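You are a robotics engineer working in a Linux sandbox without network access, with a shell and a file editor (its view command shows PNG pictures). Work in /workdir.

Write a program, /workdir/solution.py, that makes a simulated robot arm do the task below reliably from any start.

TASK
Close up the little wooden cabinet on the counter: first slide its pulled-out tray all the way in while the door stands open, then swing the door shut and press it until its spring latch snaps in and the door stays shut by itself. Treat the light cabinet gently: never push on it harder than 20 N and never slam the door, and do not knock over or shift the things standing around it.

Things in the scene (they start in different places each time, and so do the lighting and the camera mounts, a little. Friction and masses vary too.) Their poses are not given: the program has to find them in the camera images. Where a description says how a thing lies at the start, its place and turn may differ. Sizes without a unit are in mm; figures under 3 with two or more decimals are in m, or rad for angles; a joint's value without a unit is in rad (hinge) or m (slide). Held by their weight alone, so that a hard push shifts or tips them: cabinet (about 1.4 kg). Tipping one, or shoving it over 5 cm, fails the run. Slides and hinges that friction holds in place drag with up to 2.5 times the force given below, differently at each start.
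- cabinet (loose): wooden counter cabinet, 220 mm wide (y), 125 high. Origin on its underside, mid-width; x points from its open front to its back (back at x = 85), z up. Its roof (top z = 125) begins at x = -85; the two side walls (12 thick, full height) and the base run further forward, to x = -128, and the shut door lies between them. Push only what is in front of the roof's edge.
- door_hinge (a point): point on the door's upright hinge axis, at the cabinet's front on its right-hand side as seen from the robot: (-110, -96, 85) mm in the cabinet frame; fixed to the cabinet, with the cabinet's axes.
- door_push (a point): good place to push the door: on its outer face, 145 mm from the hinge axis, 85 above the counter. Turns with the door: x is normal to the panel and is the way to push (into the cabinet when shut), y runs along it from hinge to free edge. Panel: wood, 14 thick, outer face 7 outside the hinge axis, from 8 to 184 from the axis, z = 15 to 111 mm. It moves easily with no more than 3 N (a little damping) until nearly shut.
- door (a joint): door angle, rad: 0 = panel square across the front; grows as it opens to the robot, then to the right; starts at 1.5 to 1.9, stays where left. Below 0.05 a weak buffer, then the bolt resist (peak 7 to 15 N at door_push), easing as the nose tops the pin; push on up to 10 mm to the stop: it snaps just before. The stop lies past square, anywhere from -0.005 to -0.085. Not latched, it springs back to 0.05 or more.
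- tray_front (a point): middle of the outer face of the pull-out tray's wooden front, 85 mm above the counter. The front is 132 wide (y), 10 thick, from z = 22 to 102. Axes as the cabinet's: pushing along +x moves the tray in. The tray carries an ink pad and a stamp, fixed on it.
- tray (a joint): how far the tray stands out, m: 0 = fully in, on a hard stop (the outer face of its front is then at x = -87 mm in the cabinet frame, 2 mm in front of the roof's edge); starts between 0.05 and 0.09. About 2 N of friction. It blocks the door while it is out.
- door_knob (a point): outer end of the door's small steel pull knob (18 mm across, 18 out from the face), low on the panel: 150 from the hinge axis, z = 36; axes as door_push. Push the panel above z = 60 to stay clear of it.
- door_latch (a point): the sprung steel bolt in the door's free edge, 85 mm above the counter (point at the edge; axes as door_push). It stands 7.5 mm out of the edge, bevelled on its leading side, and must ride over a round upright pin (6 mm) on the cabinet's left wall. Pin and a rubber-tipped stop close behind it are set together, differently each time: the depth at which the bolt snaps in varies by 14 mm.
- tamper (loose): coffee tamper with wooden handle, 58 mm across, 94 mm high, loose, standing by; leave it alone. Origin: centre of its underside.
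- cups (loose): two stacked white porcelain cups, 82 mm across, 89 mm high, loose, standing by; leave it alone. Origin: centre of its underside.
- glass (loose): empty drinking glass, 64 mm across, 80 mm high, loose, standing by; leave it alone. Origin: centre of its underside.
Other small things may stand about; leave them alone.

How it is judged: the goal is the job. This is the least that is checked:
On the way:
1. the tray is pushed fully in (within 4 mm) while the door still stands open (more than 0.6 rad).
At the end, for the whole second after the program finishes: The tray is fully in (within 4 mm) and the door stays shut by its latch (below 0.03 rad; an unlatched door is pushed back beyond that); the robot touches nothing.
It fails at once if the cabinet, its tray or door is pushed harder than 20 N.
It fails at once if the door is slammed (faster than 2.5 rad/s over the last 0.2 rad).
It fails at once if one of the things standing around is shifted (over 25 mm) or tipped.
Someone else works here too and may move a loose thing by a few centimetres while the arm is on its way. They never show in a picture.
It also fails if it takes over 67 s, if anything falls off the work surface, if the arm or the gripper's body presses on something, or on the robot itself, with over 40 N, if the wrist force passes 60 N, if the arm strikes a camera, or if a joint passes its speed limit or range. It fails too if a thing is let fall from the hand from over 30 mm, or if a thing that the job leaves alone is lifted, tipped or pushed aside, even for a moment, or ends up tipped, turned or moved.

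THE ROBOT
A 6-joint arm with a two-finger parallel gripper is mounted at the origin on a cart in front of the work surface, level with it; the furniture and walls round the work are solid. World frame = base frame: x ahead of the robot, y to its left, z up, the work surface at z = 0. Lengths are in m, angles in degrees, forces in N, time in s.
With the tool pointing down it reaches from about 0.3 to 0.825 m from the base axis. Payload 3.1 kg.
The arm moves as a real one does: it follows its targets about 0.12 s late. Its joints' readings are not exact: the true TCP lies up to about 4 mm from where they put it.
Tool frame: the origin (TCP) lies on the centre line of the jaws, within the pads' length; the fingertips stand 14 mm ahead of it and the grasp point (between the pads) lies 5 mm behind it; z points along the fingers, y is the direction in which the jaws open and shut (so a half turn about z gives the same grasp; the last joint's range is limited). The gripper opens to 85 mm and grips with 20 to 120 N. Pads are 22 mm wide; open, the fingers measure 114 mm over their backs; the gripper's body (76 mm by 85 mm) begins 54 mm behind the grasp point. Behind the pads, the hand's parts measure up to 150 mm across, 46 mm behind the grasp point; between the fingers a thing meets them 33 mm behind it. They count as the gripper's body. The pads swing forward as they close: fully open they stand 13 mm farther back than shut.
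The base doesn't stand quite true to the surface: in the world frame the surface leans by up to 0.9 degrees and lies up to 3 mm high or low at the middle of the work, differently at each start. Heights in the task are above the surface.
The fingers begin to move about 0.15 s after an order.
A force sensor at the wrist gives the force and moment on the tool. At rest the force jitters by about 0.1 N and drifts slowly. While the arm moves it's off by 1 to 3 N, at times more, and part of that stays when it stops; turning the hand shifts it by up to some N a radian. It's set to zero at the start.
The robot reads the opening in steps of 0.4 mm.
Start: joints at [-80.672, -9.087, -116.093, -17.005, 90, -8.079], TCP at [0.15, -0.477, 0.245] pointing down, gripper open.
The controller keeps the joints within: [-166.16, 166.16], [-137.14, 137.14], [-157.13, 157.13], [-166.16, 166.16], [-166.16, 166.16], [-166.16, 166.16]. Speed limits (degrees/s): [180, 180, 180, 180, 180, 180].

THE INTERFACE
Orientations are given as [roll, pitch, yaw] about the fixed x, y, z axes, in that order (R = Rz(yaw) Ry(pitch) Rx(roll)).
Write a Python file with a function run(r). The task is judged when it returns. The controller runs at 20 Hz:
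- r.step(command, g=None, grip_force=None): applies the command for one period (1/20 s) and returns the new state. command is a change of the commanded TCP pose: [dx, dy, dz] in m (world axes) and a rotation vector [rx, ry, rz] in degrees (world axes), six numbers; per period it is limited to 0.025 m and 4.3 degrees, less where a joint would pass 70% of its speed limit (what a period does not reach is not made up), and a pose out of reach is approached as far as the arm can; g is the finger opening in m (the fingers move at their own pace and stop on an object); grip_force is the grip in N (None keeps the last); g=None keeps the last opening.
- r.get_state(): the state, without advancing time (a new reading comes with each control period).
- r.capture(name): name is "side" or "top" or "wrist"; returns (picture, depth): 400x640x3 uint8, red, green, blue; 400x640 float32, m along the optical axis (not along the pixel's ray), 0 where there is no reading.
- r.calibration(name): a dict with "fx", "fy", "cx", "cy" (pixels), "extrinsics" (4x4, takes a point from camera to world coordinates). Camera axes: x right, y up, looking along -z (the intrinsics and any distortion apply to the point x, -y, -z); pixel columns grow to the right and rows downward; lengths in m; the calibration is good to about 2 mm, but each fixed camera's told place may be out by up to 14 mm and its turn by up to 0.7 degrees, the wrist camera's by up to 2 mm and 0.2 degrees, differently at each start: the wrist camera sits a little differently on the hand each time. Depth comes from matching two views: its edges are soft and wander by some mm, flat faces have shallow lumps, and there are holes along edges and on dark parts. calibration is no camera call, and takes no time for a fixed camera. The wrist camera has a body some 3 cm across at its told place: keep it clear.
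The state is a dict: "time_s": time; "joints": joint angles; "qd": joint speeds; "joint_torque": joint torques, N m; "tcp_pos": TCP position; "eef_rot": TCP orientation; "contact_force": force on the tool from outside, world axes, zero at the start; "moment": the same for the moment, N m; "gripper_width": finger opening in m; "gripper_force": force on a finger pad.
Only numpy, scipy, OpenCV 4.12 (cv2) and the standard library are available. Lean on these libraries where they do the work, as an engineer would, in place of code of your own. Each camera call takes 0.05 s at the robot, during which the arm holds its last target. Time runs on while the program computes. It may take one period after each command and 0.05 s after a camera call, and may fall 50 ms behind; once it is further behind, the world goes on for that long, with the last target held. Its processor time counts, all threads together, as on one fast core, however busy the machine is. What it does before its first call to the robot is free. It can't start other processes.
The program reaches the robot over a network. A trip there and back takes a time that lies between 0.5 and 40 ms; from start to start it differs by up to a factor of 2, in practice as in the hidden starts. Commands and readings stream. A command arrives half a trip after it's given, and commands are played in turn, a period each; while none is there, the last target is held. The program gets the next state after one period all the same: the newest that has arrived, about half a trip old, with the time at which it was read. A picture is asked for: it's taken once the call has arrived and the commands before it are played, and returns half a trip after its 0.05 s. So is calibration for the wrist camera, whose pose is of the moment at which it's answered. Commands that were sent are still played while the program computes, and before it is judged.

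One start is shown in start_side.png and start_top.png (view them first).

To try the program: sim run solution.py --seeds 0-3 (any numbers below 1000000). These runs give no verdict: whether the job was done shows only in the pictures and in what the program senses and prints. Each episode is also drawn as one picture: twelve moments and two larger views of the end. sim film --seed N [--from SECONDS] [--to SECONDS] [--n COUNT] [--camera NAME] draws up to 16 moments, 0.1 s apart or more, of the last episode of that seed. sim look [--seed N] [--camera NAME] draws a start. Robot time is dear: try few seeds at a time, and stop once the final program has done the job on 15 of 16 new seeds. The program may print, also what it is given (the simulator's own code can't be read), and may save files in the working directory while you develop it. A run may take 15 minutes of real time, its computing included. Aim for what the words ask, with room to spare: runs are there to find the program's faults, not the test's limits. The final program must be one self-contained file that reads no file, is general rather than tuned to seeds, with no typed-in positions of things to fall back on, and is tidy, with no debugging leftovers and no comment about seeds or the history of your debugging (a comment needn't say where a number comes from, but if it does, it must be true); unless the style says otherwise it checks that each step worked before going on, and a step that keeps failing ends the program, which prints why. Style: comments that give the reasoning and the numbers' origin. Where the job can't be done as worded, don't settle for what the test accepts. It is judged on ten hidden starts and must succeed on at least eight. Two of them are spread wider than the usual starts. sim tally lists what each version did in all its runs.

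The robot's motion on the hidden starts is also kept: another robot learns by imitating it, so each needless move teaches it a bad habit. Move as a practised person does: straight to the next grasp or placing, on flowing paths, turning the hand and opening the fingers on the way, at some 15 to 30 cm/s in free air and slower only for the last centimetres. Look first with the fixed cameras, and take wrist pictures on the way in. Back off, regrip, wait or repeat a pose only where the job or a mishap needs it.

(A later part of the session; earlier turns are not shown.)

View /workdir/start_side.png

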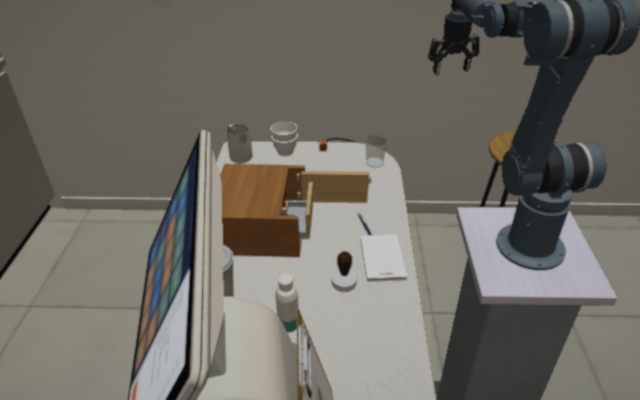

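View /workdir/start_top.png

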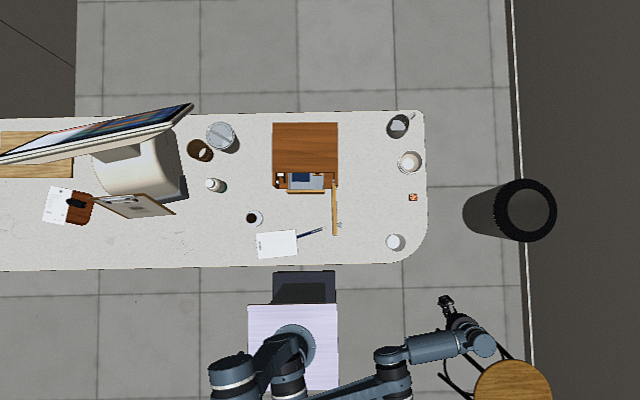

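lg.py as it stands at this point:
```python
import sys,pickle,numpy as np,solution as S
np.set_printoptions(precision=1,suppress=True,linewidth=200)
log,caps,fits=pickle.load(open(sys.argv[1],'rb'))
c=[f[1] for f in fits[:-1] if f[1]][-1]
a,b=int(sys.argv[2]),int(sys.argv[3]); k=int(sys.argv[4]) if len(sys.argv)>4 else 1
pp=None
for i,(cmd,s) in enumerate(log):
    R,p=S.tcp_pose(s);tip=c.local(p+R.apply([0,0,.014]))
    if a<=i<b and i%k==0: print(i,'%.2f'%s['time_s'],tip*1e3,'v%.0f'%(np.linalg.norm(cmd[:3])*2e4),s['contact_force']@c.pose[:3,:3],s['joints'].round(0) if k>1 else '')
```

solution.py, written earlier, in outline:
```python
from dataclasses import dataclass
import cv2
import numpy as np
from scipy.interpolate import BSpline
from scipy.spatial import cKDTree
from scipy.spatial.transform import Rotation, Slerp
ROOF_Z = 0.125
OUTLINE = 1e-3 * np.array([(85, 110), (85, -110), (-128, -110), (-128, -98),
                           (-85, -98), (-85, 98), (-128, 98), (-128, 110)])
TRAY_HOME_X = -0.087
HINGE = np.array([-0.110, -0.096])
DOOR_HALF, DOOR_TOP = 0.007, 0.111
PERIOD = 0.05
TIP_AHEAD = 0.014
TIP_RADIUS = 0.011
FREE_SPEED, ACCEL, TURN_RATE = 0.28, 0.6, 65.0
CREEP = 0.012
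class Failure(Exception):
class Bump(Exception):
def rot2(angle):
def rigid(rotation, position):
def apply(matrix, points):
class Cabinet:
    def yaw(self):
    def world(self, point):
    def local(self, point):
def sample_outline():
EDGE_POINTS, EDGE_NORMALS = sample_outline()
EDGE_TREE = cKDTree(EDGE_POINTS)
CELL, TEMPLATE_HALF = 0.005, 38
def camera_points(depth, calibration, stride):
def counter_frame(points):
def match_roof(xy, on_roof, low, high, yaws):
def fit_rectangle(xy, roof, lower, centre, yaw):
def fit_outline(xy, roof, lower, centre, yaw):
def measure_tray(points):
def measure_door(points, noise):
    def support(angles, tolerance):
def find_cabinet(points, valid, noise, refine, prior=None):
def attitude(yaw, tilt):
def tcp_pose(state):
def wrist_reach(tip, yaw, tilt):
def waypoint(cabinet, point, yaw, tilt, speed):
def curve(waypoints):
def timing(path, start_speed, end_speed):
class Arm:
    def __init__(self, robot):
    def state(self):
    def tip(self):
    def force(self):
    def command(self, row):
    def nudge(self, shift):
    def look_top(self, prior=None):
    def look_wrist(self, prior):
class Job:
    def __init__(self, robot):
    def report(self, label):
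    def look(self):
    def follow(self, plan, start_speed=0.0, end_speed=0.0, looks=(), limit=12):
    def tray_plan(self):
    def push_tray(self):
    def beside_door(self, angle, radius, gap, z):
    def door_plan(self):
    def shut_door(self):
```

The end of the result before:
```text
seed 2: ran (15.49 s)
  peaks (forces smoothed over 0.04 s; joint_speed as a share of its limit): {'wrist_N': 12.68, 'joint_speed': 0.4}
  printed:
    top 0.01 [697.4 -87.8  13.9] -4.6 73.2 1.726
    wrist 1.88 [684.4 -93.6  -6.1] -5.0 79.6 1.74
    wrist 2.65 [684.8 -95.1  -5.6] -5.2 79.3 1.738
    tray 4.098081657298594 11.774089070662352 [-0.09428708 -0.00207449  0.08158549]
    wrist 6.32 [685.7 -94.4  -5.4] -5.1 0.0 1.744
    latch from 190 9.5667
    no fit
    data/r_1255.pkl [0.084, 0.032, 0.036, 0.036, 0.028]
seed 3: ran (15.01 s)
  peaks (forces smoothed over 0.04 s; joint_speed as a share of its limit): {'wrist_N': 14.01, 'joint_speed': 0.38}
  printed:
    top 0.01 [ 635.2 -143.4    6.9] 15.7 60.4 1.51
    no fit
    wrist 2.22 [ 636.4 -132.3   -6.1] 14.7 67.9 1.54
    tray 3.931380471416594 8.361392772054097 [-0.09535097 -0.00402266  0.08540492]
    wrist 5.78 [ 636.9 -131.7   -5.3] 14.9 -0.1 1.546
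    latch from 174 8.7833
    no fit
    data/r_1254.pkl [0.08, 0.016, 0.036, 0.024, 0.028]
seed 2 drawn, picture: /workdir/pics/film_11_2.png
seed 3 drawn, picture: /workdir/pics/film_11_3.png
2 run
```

```bash
cd /workdir; python3 lg.py data/r_1255.pkl 105 188 3;python3 lg.py data/r_1255.pkl 188 295; python3 lg.py data/r_1254.pkl 96 174 3; python3 lg.py data/r_1254.pkl 174 285
```

View /workdir/pics/film_11_3.png

```text
105 5.50 [-95.2  -2.8  81.5] v12 [-11.8   3.4   6.4] [ -17.   30. -128.  -92.   95.  -11.]
108 5.65 [-94.5  -2.9  81.5] v62 [-8.7  2.7  5.1] [ -17.   30. -128.  -92.   95.  -11.]
111 5.80 [-102.2   -3.9   80.9] v163 [ 1.1  0.7 -1.1] [ -17.   29. -129.  -92.   95.  -11.]
114 5.95 [-122.2   -4.1   89.3] v220 [-0.4 -0.2 -1.7] [ -18.   25. -133.  -92.   95.  -11.]
117 6.10 [-145.5   -5.9  109.5] v194 [-1.2  0.3 -0.9] [ -19.   19. -137.  -91.   95.  -12.]
120 6.25 [-160.5   -8.7  134. ] v151 [-0.7 -0.8  0.9] [ -20.   12. -140.  -86.   96.  -13.]
123 6.47 [-171.6  -17.5  155. ] v202 [0.8 2.2 0.1] [ -21.    5. -141.  -80.   97.  -15.]
126 6.62 [-183.5  -37.9  167.7] v276 [ 0.  -1.3 -0.9] [ -25.   -0. -142.  -74.   99.  -21.]
129 6.77 [-200.2  -71.6  173.8] v279 [2.2 1.6 0.7] [ -31.   -5. -142.  -67.  102.  -31.]
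132 6.92 [-219.9 -107.7  168.8] v241 [-0.5 -0.6  2.4] [ -37.   -7. -141.  -60.  105.  -42.]
135 7.07 [-235.3 -141.5  162.7] v153 [-1.2  0.9  0.1] [ -42.   -8. -140.  -55.  106.  -52.]
138 7.22 [-245.3 -164.4  151.8] v128 [0.2 0.6 0.7] [ -46.   -6. -139.  -54.  107.  -58.]
141 7.37 [-247.1 -172.6  135.7] v161 [-0.3  0.1  1.4] [ -47.   -3. -139.  -56.  108.  -62.]
144 7.52 [-247.9 -171.9  113.4] v85 [ 1.   0.6 -0.7] [ -47.    1. -140.  -61.  108.  -63.]
147 7.67 [-249.8 -165.8  100.2] v77 [ 0.4 -0.4 -0.3] [ -46.    3. -142.  -64.  108.  -64.]
150 7.82 [-251.1 -152.    95.6] v72 [-1.3 -0.1 -0. ] [ -45.    3. -143.  -65.  108.  -63.]
153 7.97 [-252.4 -138.9   95.1] v96 [ 0.5 -0.6  0.3] [ -44.    2. -144.  -66.  108.  -62.]
156 8.12 [-254.7 -124.6   95.1] v147 [ 1.4 -1.8  2. ] [ -43.    1. -146.  -68.  109.  -62.]
159 8.27 [-256.7 -103.6   94.2] v160 [ 0.4 -2.3  0.9] [ -41.    1. -148.  -70.  109.  -60.]
162 8.42 [-256.5  -79.8   92.3] v160 [ 1.2 -2.9  1.5] [ -38.    0. -150.  -71.  108.  -57.]
165 8.57 [-252.4  -56.6   92. ] v158 [ 1.6 -2.6 -1.3] [ -34.    0. -150.  -72.  106.  -54.]
168 8.72 [-244.6  -35.2   91.1] v156 [ 0.6 -2.5  0.3] [ -31.    2. -150.  -76.  106.  -51.]
171 8.87 [-233.6  -14.2   89.2] v156 [-0.6 -2.6  2.1] [ -29.    7. -150.  -83.  108.  -49.]
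174 9.02 [-223.2    6.1   83.8] v158 [-2.5 -2.3  1.1] [ -27.   12. -150.  -90.  110.  -47.]
177 9.17 [-206.2   22.7   82.2] v158 [-0.7 -3.3  0.4] [ -24.   17. -148.  -94.  110.  -44.]
180 9.32 [-186.8   36.4   80.5] v158 [-1.7 -2.1  1.7] [ -22.   21. -145.  -96.  110.  -42.]
183 9.47 [-166.2   46.8   78.6] v85 [-0.6 -1.   1.1] [ -20.   24. -141.  -97.  110.  -41.]
186 9.62 [-152.1   52.9   77.3] v12 [-1.  -1.2 -0.1] [ -19.   26. -139.  -98.  110.  -40.]
188 9.72 [-147.5   54.1   77.1] v12 [-0.1 -0.7  0.6] 
189 9.77 [-146.3   54.3   77.1] v12 [-0.6 -0.4 -0. ] 
190 9.82 [-145.2   54.4   77.2] v12 [-0.9 -0.3 -0.5] 
191 9.87 [-144.3   54.5   77.4] v12 [-1.   0.4 -0.5] 
192 9.92 [-143.5   54.6   77.5] v12 [-1.1 -0.2 -0.6] 
193 9.97 [-142.6   54.8   77.7] v12 [-0.9 -0.3 -0.1] 
194 10.02 [-141.8   54.9   77.9] v12 [-1.1  0.5  0.2] 
195 10.07 [-141.2   55.    77.8] v12 [-0.9 -0.   0.5] 
196 10.12 [-140.6   55.1   77.7] v12 [-0.7 -0.1 -0.1] 
197 10.17 [-139.9   55.2   77.6] v12 [-0.7  0.   0.5] 
198 10.22 [-139.3   55.3   77.6] v12 [-0.8  0.   0.6] 
199 10.27 [-138.7   55.4   77.5] v12 [-0.7 -0.3  0.7] 
200 10.32 [-138.1   55.4   77.4] v12 [-0.6  0.   0.2] 
201 10.37 [-137.6   55.5   77.3] v12 [-0.8 -0.   0.6] 
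202 10.42 [-137.    55.5   77.2] v12 [-1.1  0.1  0.7] 
203 10.47 [-136.4   55.6   77.2] v12 [-1.   0.2  0.5] 
204 10.52 [-135.8   55.7   77.1] v12 [-0.7  0.3  0.4] 
205 10.57 [-135.2   55.7   77.1] v12 [-0.8  0.4  0.3] 
206 10.62 [-134.7   55.7   77. ] v12 [-0.6  0.3  0.3] 
207 10.67 [-134.1   55.8   77. ] v12 [-0.6  0.3  0.2] 
208 10.72 [-133.5   55.9   77. ] v12 [-1.1  0.5  0.9] 
209 10.77 [-133.    55.8   76.9] v12 [-2.8  0.2  1.6] 
210 10.82 [-132.4   55.9   76.9] v12 [-2.9 -0.   2. ] 
211 10.87 [-131.9   56.    76.8] v12 [-5.1 -0.4  2.9] 
212 10.92 [-131.4   56.    76.8] v12 [-8.  -0.2  4.6] 
213 10.97 [-131.    55.9   76.7] v12 [-9.8  0.1  5.2] 
214 11.02 [-130.5   55.9   76.7] v12 [-10.7   0.6   5.9] 
215 11.07 [-130.    56.    76.7] v12 [-11.8   0.6   6.4] 
216 11.12 [-129.4   56.    76.7] v12 [-11.4   0.9   5.9] 
217 11.17 [-128.8   56.1   76.8] v12 [-10.8   1.2   5.3] 
218 11.22 [-128.1   56.1   76.8] v12 [-9.3  1.3  5. ] 
219 11.27 [-127.5   56.2   76.8] v12 [-6.6  1.5  3.1] 
220 11.32 [-126.5   56.1   77. ] v12 [-2.3  1.9  1.1] 
221 11.37 [-125.8   54.1   76.6] v12 [-0.4 -2.2 -1.3] 
222 11.42 [-125.    53.4   76.7] v12 [-0.4  0.6  0.4] 
223 11.47 [-124.6   53.6   76.6] v12 [-2.5 -0.   0.6] 
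224 11.52 [-124.1   53.7   76.5] v12 [-3.6 -0.2  0.9] 
225 11.57 [-123.5   53.6   76.5] v12 [-3.7  0.1  1. ] 
226 11.62 [-122.9   53.6   76.5] v12 [-3.7  0.5  0.7] 
227 11.67 [-122.3   53.7   76.6] v12 [-4.3  0.3  0.8] 
228 11.72 [-121.9   53.7   76.4] v12 [-7.3 -0.2  2.5] 
229 11.77 [-121.5   53.7   76.4] v12 [-10.5  -0.7   4. ] 
230 11.82 [-120.9   53.9   76.4] v12 [-8.6 -0.2  3.5] 
231 11.87 [-120.3   54.    76.4] v12 [-8.8  0.1  3.4] 
232 11.92 [-119.7   54.1   76.4] v12 [-9.   0.6  3.5] 
233 11.97 [-119.1   54.2   76.4] v12 [-9.1  1.   3.8] 
234 12.02 [-118.5   54.3   76.4] v12 [-9.2  0.8  3.3] 
235 12.07 [-117.9   54.4   76.4] v12 [-8.9  1.   3.3] 
236 12.12 [-117.4   54.5   76.4] v12 [-8.9  1.1  2.9] 
237 12.17 [-116.8   54.5   76.4] v12 [-8.9  1.6  2.7] 
238 12.22 [-116.2   54.6   76.4] v12 [-8.6  1.1  3.3] 
239 12.27 [-115.6   54.7   76.4] v12 [-8.8  1.   3.4] 
240 12.32 [-115.    54.7   76.4] v12 [-8.9  1.4  3.3] 
241 12.37 [-114.4   54.7   76.4] v12 [-9.2  1.7  3.2] 
242 12.42 [-113.8   54.8   76.4] v12 [-9.2  1.7  3.5] 
243 12.47 [-113.2   54.8   76.4] v12 [-9.1  1.   3.3] 
244 12.52 [-112.6   54.9   76.4] v12 [-8.8  0.9  3. ] 
245 12.57 [-112.    54.9   76.4] v12 [-8.8  1.5  2.9] 
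246 12.62 [-111.4   55.    76.4] v12 [-8.8  1.   3.3] 
247 12.67 [-110.8   55.    76.4] v12 [-9.   1.3  3.3] 
248 12.72 [-110.2   55.    76.4] v12 [-8.8  1.3  3.4] 
249 12.77 [-109.6   55.1   76.4] v12 [-8.8  1.6  3.3] 
250 12.82 [-109.    55.1   76.4] v12 [-9.   1.9  3.3] 
251 12.87 [-108.4   55.2   76.4] v12 [-9.2  2.1  3.4] 
252 12.92 [-107.8   55.2   76.4] v12 [-9.4  1.6  3. ] 
253 12.97 [-107.2   55.3   76.4] v12 [-8.8  1.3  3. ] 
254 13.02 [-106.6   55.3   76.4] v12 [-8.9  1.6  3.1] 
255 13.07 [-106.    55.3   76.4] v12 [-8.8  1.6  2.7] 
256 13.12 [-105.4   55.4   76.4] v12 [-8.7  1.6  3. ] 
257 13.17 [-104.8   55.4   76.4] v16 [-8.6  1.5  3. ] 
258 13.22 [-104.4   55.4   76.5] v47 [-8.   1.5  2.3] 
259 13.27 [-104.4   55.4   76.4] v78 [-8.2  1.8  2.5] 
260 13.32 [-104.6   55.5   76.4] v109 [-4.   1.6  3.1] 
261 13.37 [-107.3   54.9   75.6] v140 [0.2 0.6 0.3] 
262 13.42 [-112.1   54.4   75.4] v171 [-0.1 -0.1 -0.8] 
263 13.47 [-117.9   53.5   77. ] v203 [0.9 0.4 0.4] 
264 13.52 [-124.8   52.    79.9] v229 [ 0.2  0.6 -0.8] 
265 13.57 [-132.1   49.9   85.3] v227 [-0.4  0.9 -0.5] 
266 13.62 [-139.7   47.4   91.9] v220 [ 0.2 -1.9  1.3] 
267 13.67 [-147.4   44.6   98.9] v215 [-0.7 -0.6 -0.1] 
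268 13.72 [-154.4   41.7  106.9] v211 [-0.8 -0.8 -0.3] 
269 13.77 [-160.7   38.7  115.4] v208 [-0.8  0.4 -0.7] 
270 13.82 [-166.2   35.7  124.1] v200 [-0.5 -0.6 -0.7] 
271 13.87 [-171.2   32.6  133. ] v171 [-0.9 -0.5 -1.8] 
272 13.92 [-175.4   29.7  141.9] v140 [0.1 0.7 1.3] 
273 13.97 [-179.    27.   150.2] v109 [-0.9  0.6  1.5] 
274 14.02 [-181.9   24.7  157.3] v78 [-0.8 -0.9  0.4] 
275 14.07 [-184.1   22.8  163.3] v46 [ 0.7 -0.2  1. ] 
276 14.12 [-185.8   21.4  167.8] v16 [0.8 0.4 0.9] 
96 5.07 [-95.8  -4.3  84.7] v39 [-11.   5.   6.] [ -31.   23. -132.  -84.  108.  -42.]
99 5.22 [-95.8  -4.4  84.8] v104 [-3.5  1.9  1. ] [ -31.   23. -132.  -84.  108.  -42.]
102 5.37 [-107.5   -4.3   88.2] v197 [ 1.3 -0.  -0.1] [ -32.   21. -134.  -84.  108.  -43.]
105 5.52 [-131.3   -5.3   99.8] v207 [-0.9 -0.  -1.3] [ -34.   16. -137.  -81.  109.  -46.]
108 5.67 [-153.9   -7.9  121.2] v180 [-0.8  0.1  0.1] [ -37.    9. -140.  -76.  109.  -48.]
111 5.88 [-168.8  -11.7  149.2] v166 [-0.5  2.1 -0.9] [ -39.    1. -140.  -68.  110.  -50.]
114 6.03 [-180.6  -20.1  159.9] v237 [-0.9  0.3  0.1] [ -41.   -3. -139.  -61.  111.  -54.]
117 6.18 [-197.9  -44.7  171. ] v282 [ 0.2 -1.3  0.5] [ -44.   -5. -136.  -52.  112.  -62.]
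120 6.33 [-219.4  -79.1  176.4] v255 [-1.1  1.  -1.2] [ -49.   -4. -131.  -44.  112.  -72.]
123 6.48 [-239.3 -111.1  172.1] v164 [-0.5 -0.8  1.1] [ -52.   -1. -126.  -38.  112.  -82.]
126 6.63 [-256.5 -134.5  159.9] v132 [-1.2 -0.4  0.6] [ -55.    2. -124.  -36.  111.  -88.]
129 6.78 [-261.4 -140.7  140.8] v171 [ 0.5  0.3 -1.5] [ -55.    5. -123.  -37.  111.  -92.]
132 6.93 [-261.3 -143.5  121.2] v96 [ 0.1 -0.7 -0.9] [ -55.    8. -124.  -40.  111.  -93.]
135 7.08 [-262.8 -137.5  105.8] v81 [-0.1 -0.8 -0.6] [ -55.    9. -125.  -43.  111.  -94.]
138 7.23 [-261.4 -124.1   98.5] v73 [ 0.2 -0.4 -1.1] [ -54.    9. -127.  -44.  111.  -94.]
141 7.38 [-259.7 -111.8   98.6] v99 [-0.4 -0.2 -0.6] [ -54.    7. -129.  -45.  111.  -94.]
144 7.53 [-259.4  -97.5   98.7] v154 [ 2.6 -3.5 -0.6] [ -53.    6. -131.  -46.  112.  -94.]
147 7.68 [-258.2  -77.5   97.8] v160 [-0.5 -3.5  1.2] [ -53.    3. -134.  -47.  113.  -94.]
150 7.83 [-254.1  -55.    95.9] v160 [-0.2 -4.5  2.3] [ -52.    1. -137.  -48.  114.  -93.]
153 7.98 [-245.8  -32.6   93.6] v160 [-1.9 -3.1  3.1] [ -50.    0. -140.  -50.  115.  -92.]
156 8.13 [-233.6  -10.8   90.8] v160 [-1.9 -3.8  1.4] [ -48.   -0. -142.  -52.  116.  -90.]
159 8.28 [-218.2    7.5   90.5] v160 [-1.7 -2.6  2. ] [ -46.    0. -143.  -55.  117.  -88.]
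162 8.43 [-200.2   23.5   88.6] v160 [-1.9 -3.5  2.9] [ -43.    2. -144.  -59.  118.  -86.]
165 8.58 [-182.2   39.5   83.3] v147 [-2.  -2.1  1.6] [ -40.    5. -144.  -62.  119.  -83.]
168 8.73 [-162.8   49.    81.1] v52 [-1.5 -1.4  0.1] [ -38.    8. -142.  -65.  120.  -81.]
171 8.88 [-151.4   52.9   80.3] v12 [-1.3 -1.6  0.4] [ -37.   10. -141.  -67.  120.  -80.]
174 9.03 [-147.4   53.3   80.2] v12 [-1.   0.6  0.5] 
175 9.08 [-146.6   53.2   80.1] v12 [-1.3  0.9  0.3] 
176 9.13 [-145.9   53.2   80. ] v12 [-1.5  0.7 -0.1] 
177 9.18 [-145.2   53.1   80. ] v12 [-1.5  0.6  0.2] 
178 9.23 [-144.6   53.    80. ] v12 [-1.7  0.9 -0.2] 
179 9.28 [-143.9   53.    80. ] v12 [-1.9  0.8 -0.1] 
180 9.33 [-143.2   52.9   80. ] v12 [-2.   0.5 -0.3] 
181 9.38 [-142.6   52.9   80.1] v12 [-2.1  0.8 -0.6] 
182 9.43 [-141.9   52.9   80.1] v12 [-2.1  0.8 -0.5] 
183 9.48 [-141.2   52.9   80.2] v12 [-1.8  0.5 -0.3] 
184 9.53 [-140.6   52.8   80.2] v12 [-1.8  0.7 -0.3] 
185 9.58 [-139.9   52.8   80.3] v12 [-1.8  0.5 -0.3] 
186 9.63 [-139.3   52.8   80.3] v12 [-1.9  0.9 -0.5] 
187 9.68 [-138.7   52.7   80.4] v12 [-1.7  0.6 -0.4] 
188 9.73 [-138.1   52.7   80.4] v12 [-1.6  0.5 -0.5] 
189 9.78 [-137.4   52.7   80.5] v12 [-1.8  0.8 -0.5] 
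190 9.83 [-136.8   52.7   80.5] v12 [-1.7  0.6 -0.6] 
191 9.88 [-136.2   52.6   80.5] v12 [-1.5  0.6 -0.3] 
192 9.93 [-135.6   52.6   80.5] v12 [-2.   0.6 -0.2] 
193 9.98 [-135.    52.7   80.5] v12 [-1.7  0.4 -0.9] 
194 10.03 [-134.3   52.8   80.5] v12 [-1.6  1.1 -0.6] 
195 10.08 [-133.8   52.8   80.4] v12 [-3.1  1.5  0.1] 
196 10.13 [-133.4   52.8   80.3] v12 [-4.1  1.8  0.9] 
197 10.18 [-132.8   52.8   80.3] v12 [-4.   2.1  0.8] 
198 10.23 [-132.2   52.8   80.3] v12 [-4.1  1.6  1. ] 
199 10.28 [-131.5   52.9   80.3] v12 [-4.1  1.4  1.1] 
200 10.33 [-130.8   53.    80.3] v12 [-4.3  1.6  0.9] 
201 10.38 [-130.2   53.    80.3] v12 [-4.2  2.3  0.9] 
202 10.43 [-129.6   53.    80.3] v12 [-5.7  2.4  1.1] 
203 10.48 [-129.2   53.    80.2] v12 [-8.1  3.4  2.8] 
204 10.53 [-128.8   52.9   80.1] v12 [-10.5   4.2   4.8] 
205 10.58 [-128.4   52.9   80. ] v12 [-11.5   4.9   5.4] 
206 10.63 [-127.9   52.9   80. ] v12 [-12.8   5.4   6. ] 
207 10.68 [-127.2   52.8   80.1] v12 [-10.3   4.    4.3] 
208 10.73 [-126.6   52.7   80.1] v12 [-9.7  3.8  3.9] 
209 10.78 [-126.1   52.5   80.1] v12 [-10.4   4.4   4.2] 
210 10.83 [-125.6   52.3   80.1] v12 [-10.3   4.4   4.4] 
211 10.88 [-125.2   52.2   80. ] v12 [-10.4   4.2   4.5] 
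212 10.93 [-124.6   52.    80.1] v12 [-10.2   3.9   4.9] 
213 10.98 [-124.1   51.8   80.1] v12 [-10.2   4.    4.5] 
214 11.03 [-123.6   51.6   80.1] v12 [-10.4   4.2   4.7] 
215 11.08 [-123.1   51.4   80.1] v12 [-10.1   4.4   4.2] 
216 11.13 [-122.6   51.3   80.1] v12 [-10.    4.2   4.3] 
217 11.18 [-122.1   51.1   80.1] v12 [-10.1   4.1   4.6] 
218 11.23 [-121.5   51.    80.1] v12 [-10.5   3.5   4.9] 
219 11.28 [-120.9   50.9   80.1] v12 [-10.6   3.2   4.2] 
220 11.33 [-120.3   50.8   80.1] v12 [-10.6   3.1   4.4] 
221 11.38 [-119.8   50.8   80.1] v12 [-10.3   3.    4.5] 
222 11.43 [-119.2   50.7   80.1] v12 [-10.4   2.9   4.5] 
223 11.48 [-118.6   50.7   80.1] v12 [-10.8   2.9   4. ] 
224 11.53 [-118.    50.6   80.1] v12 [-10.7   2.9   4.3] 
225 11.58 [-117.4   50.6   80.1] v12 [-10.6   2.7   4.4] 
226 11.63 [-116.8   50.5   80.1] v12 [-10.5   2.2   4.3] 
227 11.68 [-116.2   50.5   80.1] v12 [-10.4   2.4   4.2] 
228 11.73 [-115.7   50.5   80.1] v12 [-10.3   2.5   3.9] 
229 11.78 [-115.1   50.4   80.1] v12 [-10.9   2.3   4. ] 
230 11.83 [-114.5   50.4   80.1] v12 [-10.5   2.2   3.9] 
231 11.88 [-113.9   50.4   80.1] v12 [-9.9  2.1  4.3] 
232 11.93 [-113.3   50.4   80.1] v12 [-9.9  2.2  4.1] 
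233 11.98 [-112.7   50.4   80.1] v12 [-10.2   2.4   3.9] 
234 12.03 [-112.1   50.4   80.1] v12 [-10.3   2.    4. ] 
235 12.08 [-111.5   50.4   80.1] v12 [-10.5   2.2   4.1] 
236 12.13 [-110.9   50.4   80.1] v12 [-10.    2.1   4.4] 
237 12.18 [-110.3   50.4   80.1] v12 [-10.7   1.9   4.3] 
238 12.23 [-109.7   50.3   80.1] v12 [-10.6   1.9   4.4] 
239 12.28 [-109.1   50.4   80.1] v12 [-10.6   2.2   4.6] 
240 12.33 [-108.5   50.4   80.1] v12 [-10.4   1.9   4.3] 
241 12.38 [-107.9   50.4   80.1] v12 [-10.4   2.3   4.1] 
242 12.43 [-107.3   50.4   80.1] v12 [-10.5   2.1   4.1] 
243 12.48 [-106.7   50.3   80.1] v12 [-10.4   2.    4.1] 
244 12.53 [-106.    50.3   80.1] v12 [-10.6   1.9   4.4] 
245 12.58 [-105.5   50.3   80.1] v12 [-10.4   2.2   3.9] 
246 12.63 [-104.9   50.3   80.1] v15 [-10.2   2.    4.2] 
247 12.68 [-104.4   50.4   80.2] v43 [-9.4  2.1  3.6] 
248 12.73 [-104.5   50.3   80.2] v72 [-9.6  2.   3.6] 
249 12.78 [-104.5   50.3   80.3] v101 [-7.7  2.8  1.3] 
250 12.83 [-105.7   50.4   81. ] v130 [-2.8  0.2 -3.3] 
251 12.88 [-108.5   50.8   82.3] v159 [ 0.6 -0.5 -1.1] 
252 12.93 [-113.    51.3   84. ] v188 [ 1.1  0.8 -0.8] 
253 12.98 [-118.7   51.8   86.4] v216 [ 2.   2.1 -0.5] 
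254 13.03 [-126.3   49.6   90.1] v222 [ 0.4 -0.6 -0. ] 
255 13.08 [-134.5   47.    95.1] v215 [-0.8 -0.7 -0.3] 
256 13.13 [-142.3   44.2  101.5] v210 [-0.5  0.1  0.5] 
257 13.18 [-149.7   41.3  108.8] v205 [-0.5  0.4 -1.4] 
258 13.23 [-156.3   38.3  116.6] v202 [-2.3 -0.8 -0.3] 
259 13.28 [-162.2   35.4  124.7] v200 [-1.9 -1.6  0.2] 
260 13.33 [-167.6   32.3  133. ] v187 [-1.7 -0.8  1.9] 
261 13.38 [-172.3   29.4  141.5] v158 [-0.7 -1.1  1.5] 
262 13.43 [-176.5   26.8  149.6] v130 [-0.4 -1.1  1.3] 
263 13.48 [-180.5   25.2  155.8] v101 [ 0.5 -0.4  0.1] 
264 13.53 [-184.    24.1  160.6] v72 [-2.2 -0.4 -1.8] 
265 13.58 [-186.5   22.9  165.1] v43 [-1.5 -0.  -2. ] 
266 13.63 [-188.    21.6  169.1] v15 [-0.8 -0.5 -0. ]
```

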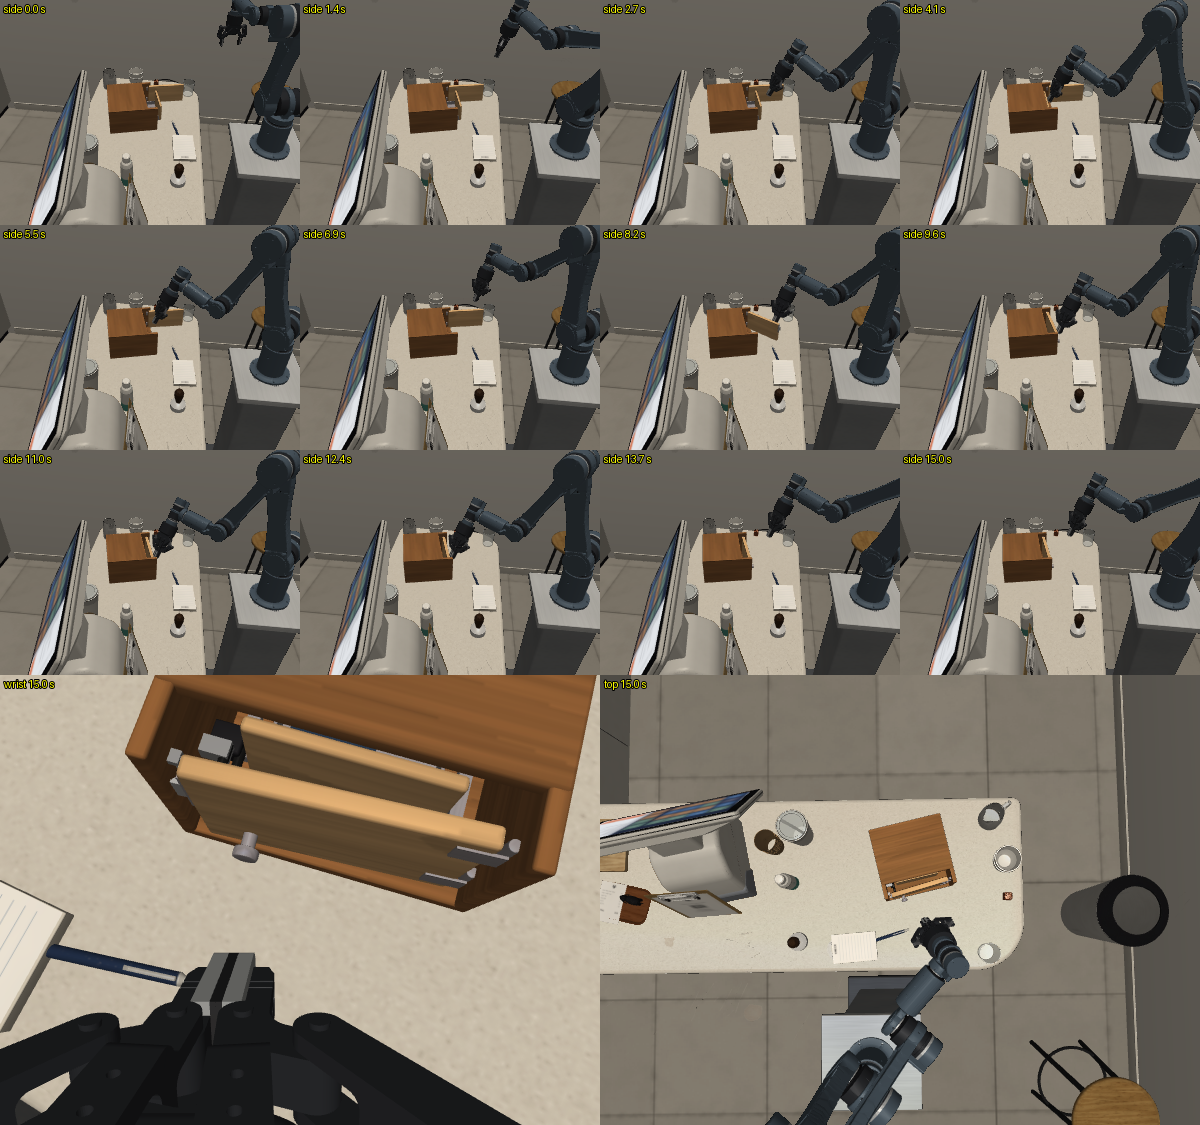

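```bash
cd /workdir; cat > t3.py <<'E'
import solution as S,pickle,sys,numpy as np,cv2
ims=[]
for f in sys.argv[1:]:
    log,caps,fits=pickle.load(open(f,'rb'))
    wr=[c for c in caps]
    for (a,c,n,t),cap in zip(fits,caps):
        if cap[0]!='wrist': continue
        D={}
        def ref(xy,roof,lower,ce,y):
            D.update(xy=xy,roof=roof,lower=lower,ce=ce,y=y); return S.fit_outline(xy,roof,lower,ce,y)
        k=S.find_cabinet(a[0],a[1],a[2],ref,a[4])
        print(f,n,k and (k.pose[:3,3].round(4),np.degrees(k.yaw).round(1),round(k.tray,4),round(k.door,3)),D.get('ce'),np.degrees(D.get('y',0)))
        im=cv2.resize(cap[1][0][...,::-1],(428,268)).copy()
        if D:
            m=cv2.resize(D['roof'],(428,268))>0; im[m,1]=255
        ims.append(im)
ims+=[ims[0]*0]*(-len(ims)%4)
cv2.imwrite('a.png',np.vstack([np.hstack(ims[i:i+4]) for i in range(0,len(ims),4)]))
E
python3 t3.py data/r_1255.pkl data/r_1254.pkl
cat > hand.py <<'E'
import solution as S,pickle,numpy as np,cv2
L,I,o,y=pickle.load(open('data/e1_1000.pkl','rb'))
n,(im,dep),c,s0,s1,s2,i=I[5]
P,v=S.camera_points(dep,c,1); v=cv2.erode(cv2.morphologyEx(((dep<.16)&v).astype('u1'),cv2.MORPH_CLOSE,np.ones((9,9))),np.ones((7,7))).astype(bool)&v&(dep<.16)
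H=S.apply(np.linalg.inv(S.rigid(*S.tcp_pose(s2)))@c['extrinsics'],P[v])-[0,0,.014]
for z in range(0,-80,-5):
    m=(H[:,2]<z*1e-3+.0025)&(H[:,2]>z*1e-3-.0025)
    if m.sum()>5: print(z,np.percentile(H[m,0],98).round(4),np.percentile(H[m,1],[1,99]).round(4))
# conservative envelope
pts=[]
for b in np.arange(0,130,2):
    hy=np.interp(b,[0,12,35,48,60,85,100,130],[8,14,20,34,50,64,64,45]); hx=np.interp(b,[0,34,38,72,73,130],[11,11,20,20,38,38])
    for u in np.linspace(-1,1,9):
        pts+=[(hx,u*hy,-b),(-hx,u*hy,-b),(u*hx,hy,-b),(u*hx,-hy,-b)]
E=np.array(pts)*1e-3; np.save('env.npy',E)
def sdf(P,lo,hi):
    q=np.maximum(np.array(lo)*1e-3-P,P-np.array(hi)*1e-3); return (np.linalg.norm(np.maximum(q,0),axis=1)+np.minimum(q.max(1),0)).min()*1e3
for yaw,tilt in((30,30),(30,20),(20,30),(40,30),(30,35),(0,35)):
  for z in(.075,.085,.095):
    P=S.attitude(yaw,tilt).apply(E)+[-.113,.074,z]
    print(yaw,tilt,z,'wall %.1f roof %.1f'%(sdf(P,[-128,98,0],[85,110,125]),sdf(P,[-85,-110,110],[85,110,125])),'door rest %.1f'%sdf(P[E[:,2]<-.015],[-101,-88,15],[-87,88,111]))
for tilt in (15,20,25):
  for z in (.08,.09):
    P=S.attitude(0,tilt).apply(E)+[-.097,0,z]; print('tray',tilt,z,sdf(P,[-85,-110,110],[85,110,125]))
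E
python3 hand.py
```

View /workdir/a.png

```text
data/r_1255.pkl 35 (array([ 0.6844, -0.0936, -0.0061]), np.float64(-5.0), np.float64(0.0796), np.float64(1.74)) [ 0.68242181 -0.09776045] -9.59569946358909
data/r_1255.pkl 49 (array([ 0.6848, -0.0951, -0.0056]), np.float64(-5.2), np.float64(0.0793), np.float64(1.738)) [ 0.68437419 -0.09363615] -5.037597791211766
data/r_1255.pkl 121 (array([ 0.6857, -0.0944, -0.0054]), np.float64(-5.1), np.float64(0.0), np.float64(1.744)) [ 0.68475302 -0.09512877] -5.217986388135848
data/r_1255.pkl 277 None [ 0.68071211 -0.1543788 ] -15.099412038272513
data/r_1254.pkl 20 None [ 0.55515832 -0.11335974] 35.67131365108525
data/r_1254.pkl 40 (array([ 0.6364, -0.1323, -0.0061]), np.float64(14.7), np.float64(0.0679), np.float64(1.54)) [ 0.63015832 -0.13335974] 15.671313651085251
data/r_1254.pkl 110 (array([ 0.6369, -0.1317, -0.0053]), np.float64(14.9), np.float64(-0.0001), np.float64(1.546)) [ 0.63135613 -0.13232522] 14.724370765048368
data/r_1254.pkl 267 None [ 0.65694645 -0.19670747] 14.947559419891375
-5 0.0098 [-0.0022  0.0082]
-10 0.01 [-0.0088  0.0132]
-15 0.0098 [-0.0098  0.0139]
-20 0.0098 [-0.0098  0.0147]
-25 0.0098 [-0.0098  0.0151]
-30 0.01 [-0.0091  0.0153]
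-35 0.01 [-0.0064  0.0179]
-40 0.0116 [-0.0074  0.0323]
-45 0.0122 [-0.0221  0.0329]
-50 0.012 [-0.0293  0.0352]
-55 0.011 [-0.0323  0.0364]
-60 0.0133 [-0.0379  0.0421]
-65 0.0158 [-0.0424  0.0456]
-70 0.016 [-0.0417  0.0486]
-75 0.0161 [-0.0385  0.0542]
30 30 0.075 wall 2.8 roof 16.6 door rest 3.2
30 30 0.085 wall 5.5 roof 18.1 door rest 3.2
30 30 0.095 wall 10.1 roof 17.4 door rest 4.6
30 20 0.075 wall -2.1 roof 9.0 door rest 0.3
30 20 0.085 wall 2.7 roof 11.6 door rest 0.3
30 20 0.095 wall 7.9 roof 15.6 door rest 2.8
20 30 0.075 wall -0.6 roof 21.6 door rest 5.4
20 30 0.085 wall 3.3 roof 21.8 door rest 5.4
20 30 0.095 wall 8.4 roof 18.5 door rest 6.4
40 30 0.075 wall 7.1 roof 10.6 door rest 1.2
40 30 0.085 wall 7.9 roof 14.5 door rest 1.2
40 30 0.095 wall 11.0 roof 16.2 door rest 3.6
30 35 0.075 wall 6.3 roof 20.4 door rest 4.6
30 35 0.085 wall 7.2 roof 21.1 door rest 4.6
30 35 0.095 wall 10.8 roof 18.0 door rest 5.7
0 35 0.075 wall -3.5 roof 32.0 door rest 12.2
0 35 0.085 wall -0.2 roof 26.3 door rest 12.2
0 35 0.095 wall 4.2 roof 20.9 door rest 12.6
tray 15 0.08 2.516607188114417
tray 15 0.09 5.771411136710075
tray 20 0.08 6.202913030657231
tray 20 0.09 7.150047941555488
tray 25 0.08 9.933338205413575
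tray 25 0.09 8.381532333694578
```

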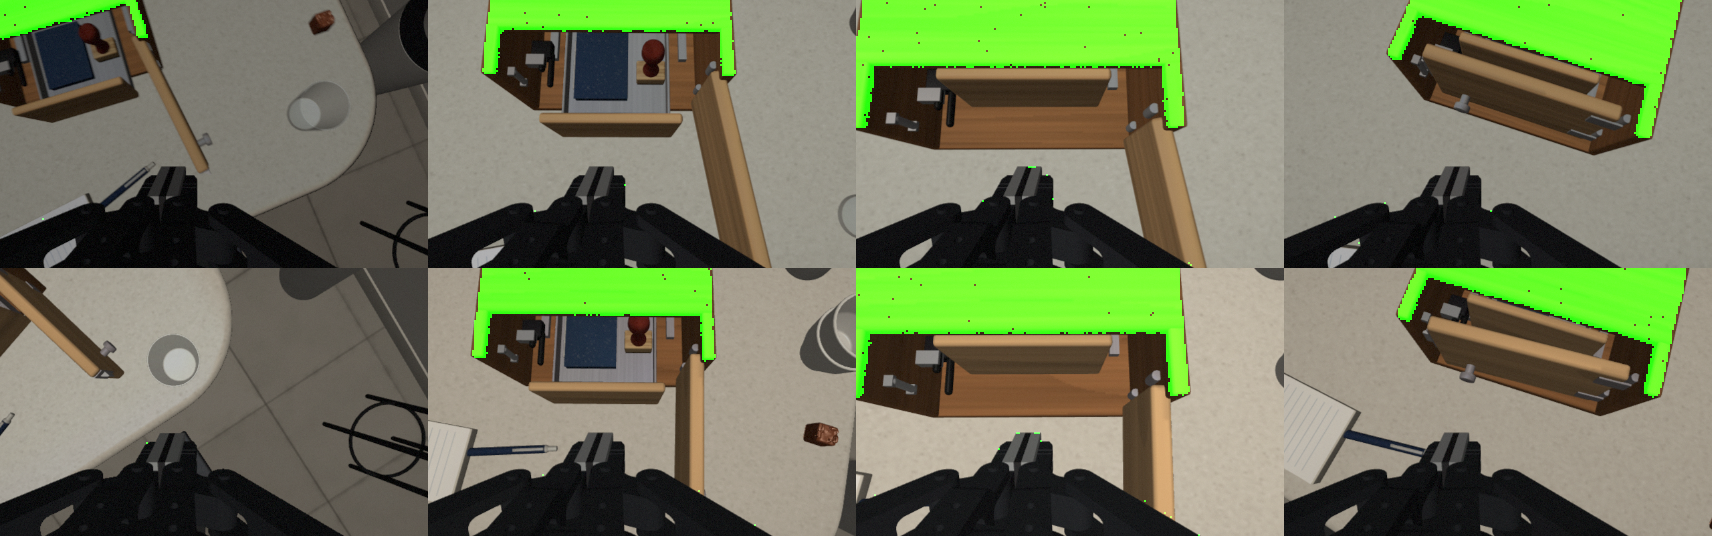

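```bash
cd /workdir; cat > t4.py <<'E'
import solution as S,pickle,sys,numpy as np,cv2
ims=[]
for f in sys.argv[1:]:
    log,caps,fits=pickle.load(open(f,'rb'))
    a=fits[-1][0];D={}
    def ref(xy,roof,lower,ce,y):
        D.update(xy=xy,roof=roof,lower=lower,ce=ce,y=y); return S.fit_outline(xy,roof,lower,ce,y)
    S.find_cabinet(a[0],a[1],a[2],ref,a[4]); pr=a[4]
    g=np.zeros((600,600,3),'u1');o=pr.pose[:2,3]
    for pts,col in((D['xy'][D['lower']>0],(120,60,0)),(D['xy'][D['roof']>0],(0,0,255)),(S.EDGE_POINTS@S.rot2(pr.yaw).T+o,(0,255,0)),(S.EDGE_POINTS@S.rot2(D['y']).T+D['ce'],(255,255,255))):
        for p in pts-o: cv2.circle(g,(int(300-p[1]*1000),int(200-p[0]*1000)),1,col,-1)
    ims.append(g)
cv2.imwrite('a.png',np.hstack(ims))
E
python3 t4.py data/r_1255.pkl data/r_1254.pkl
```

View /workdir/a.png

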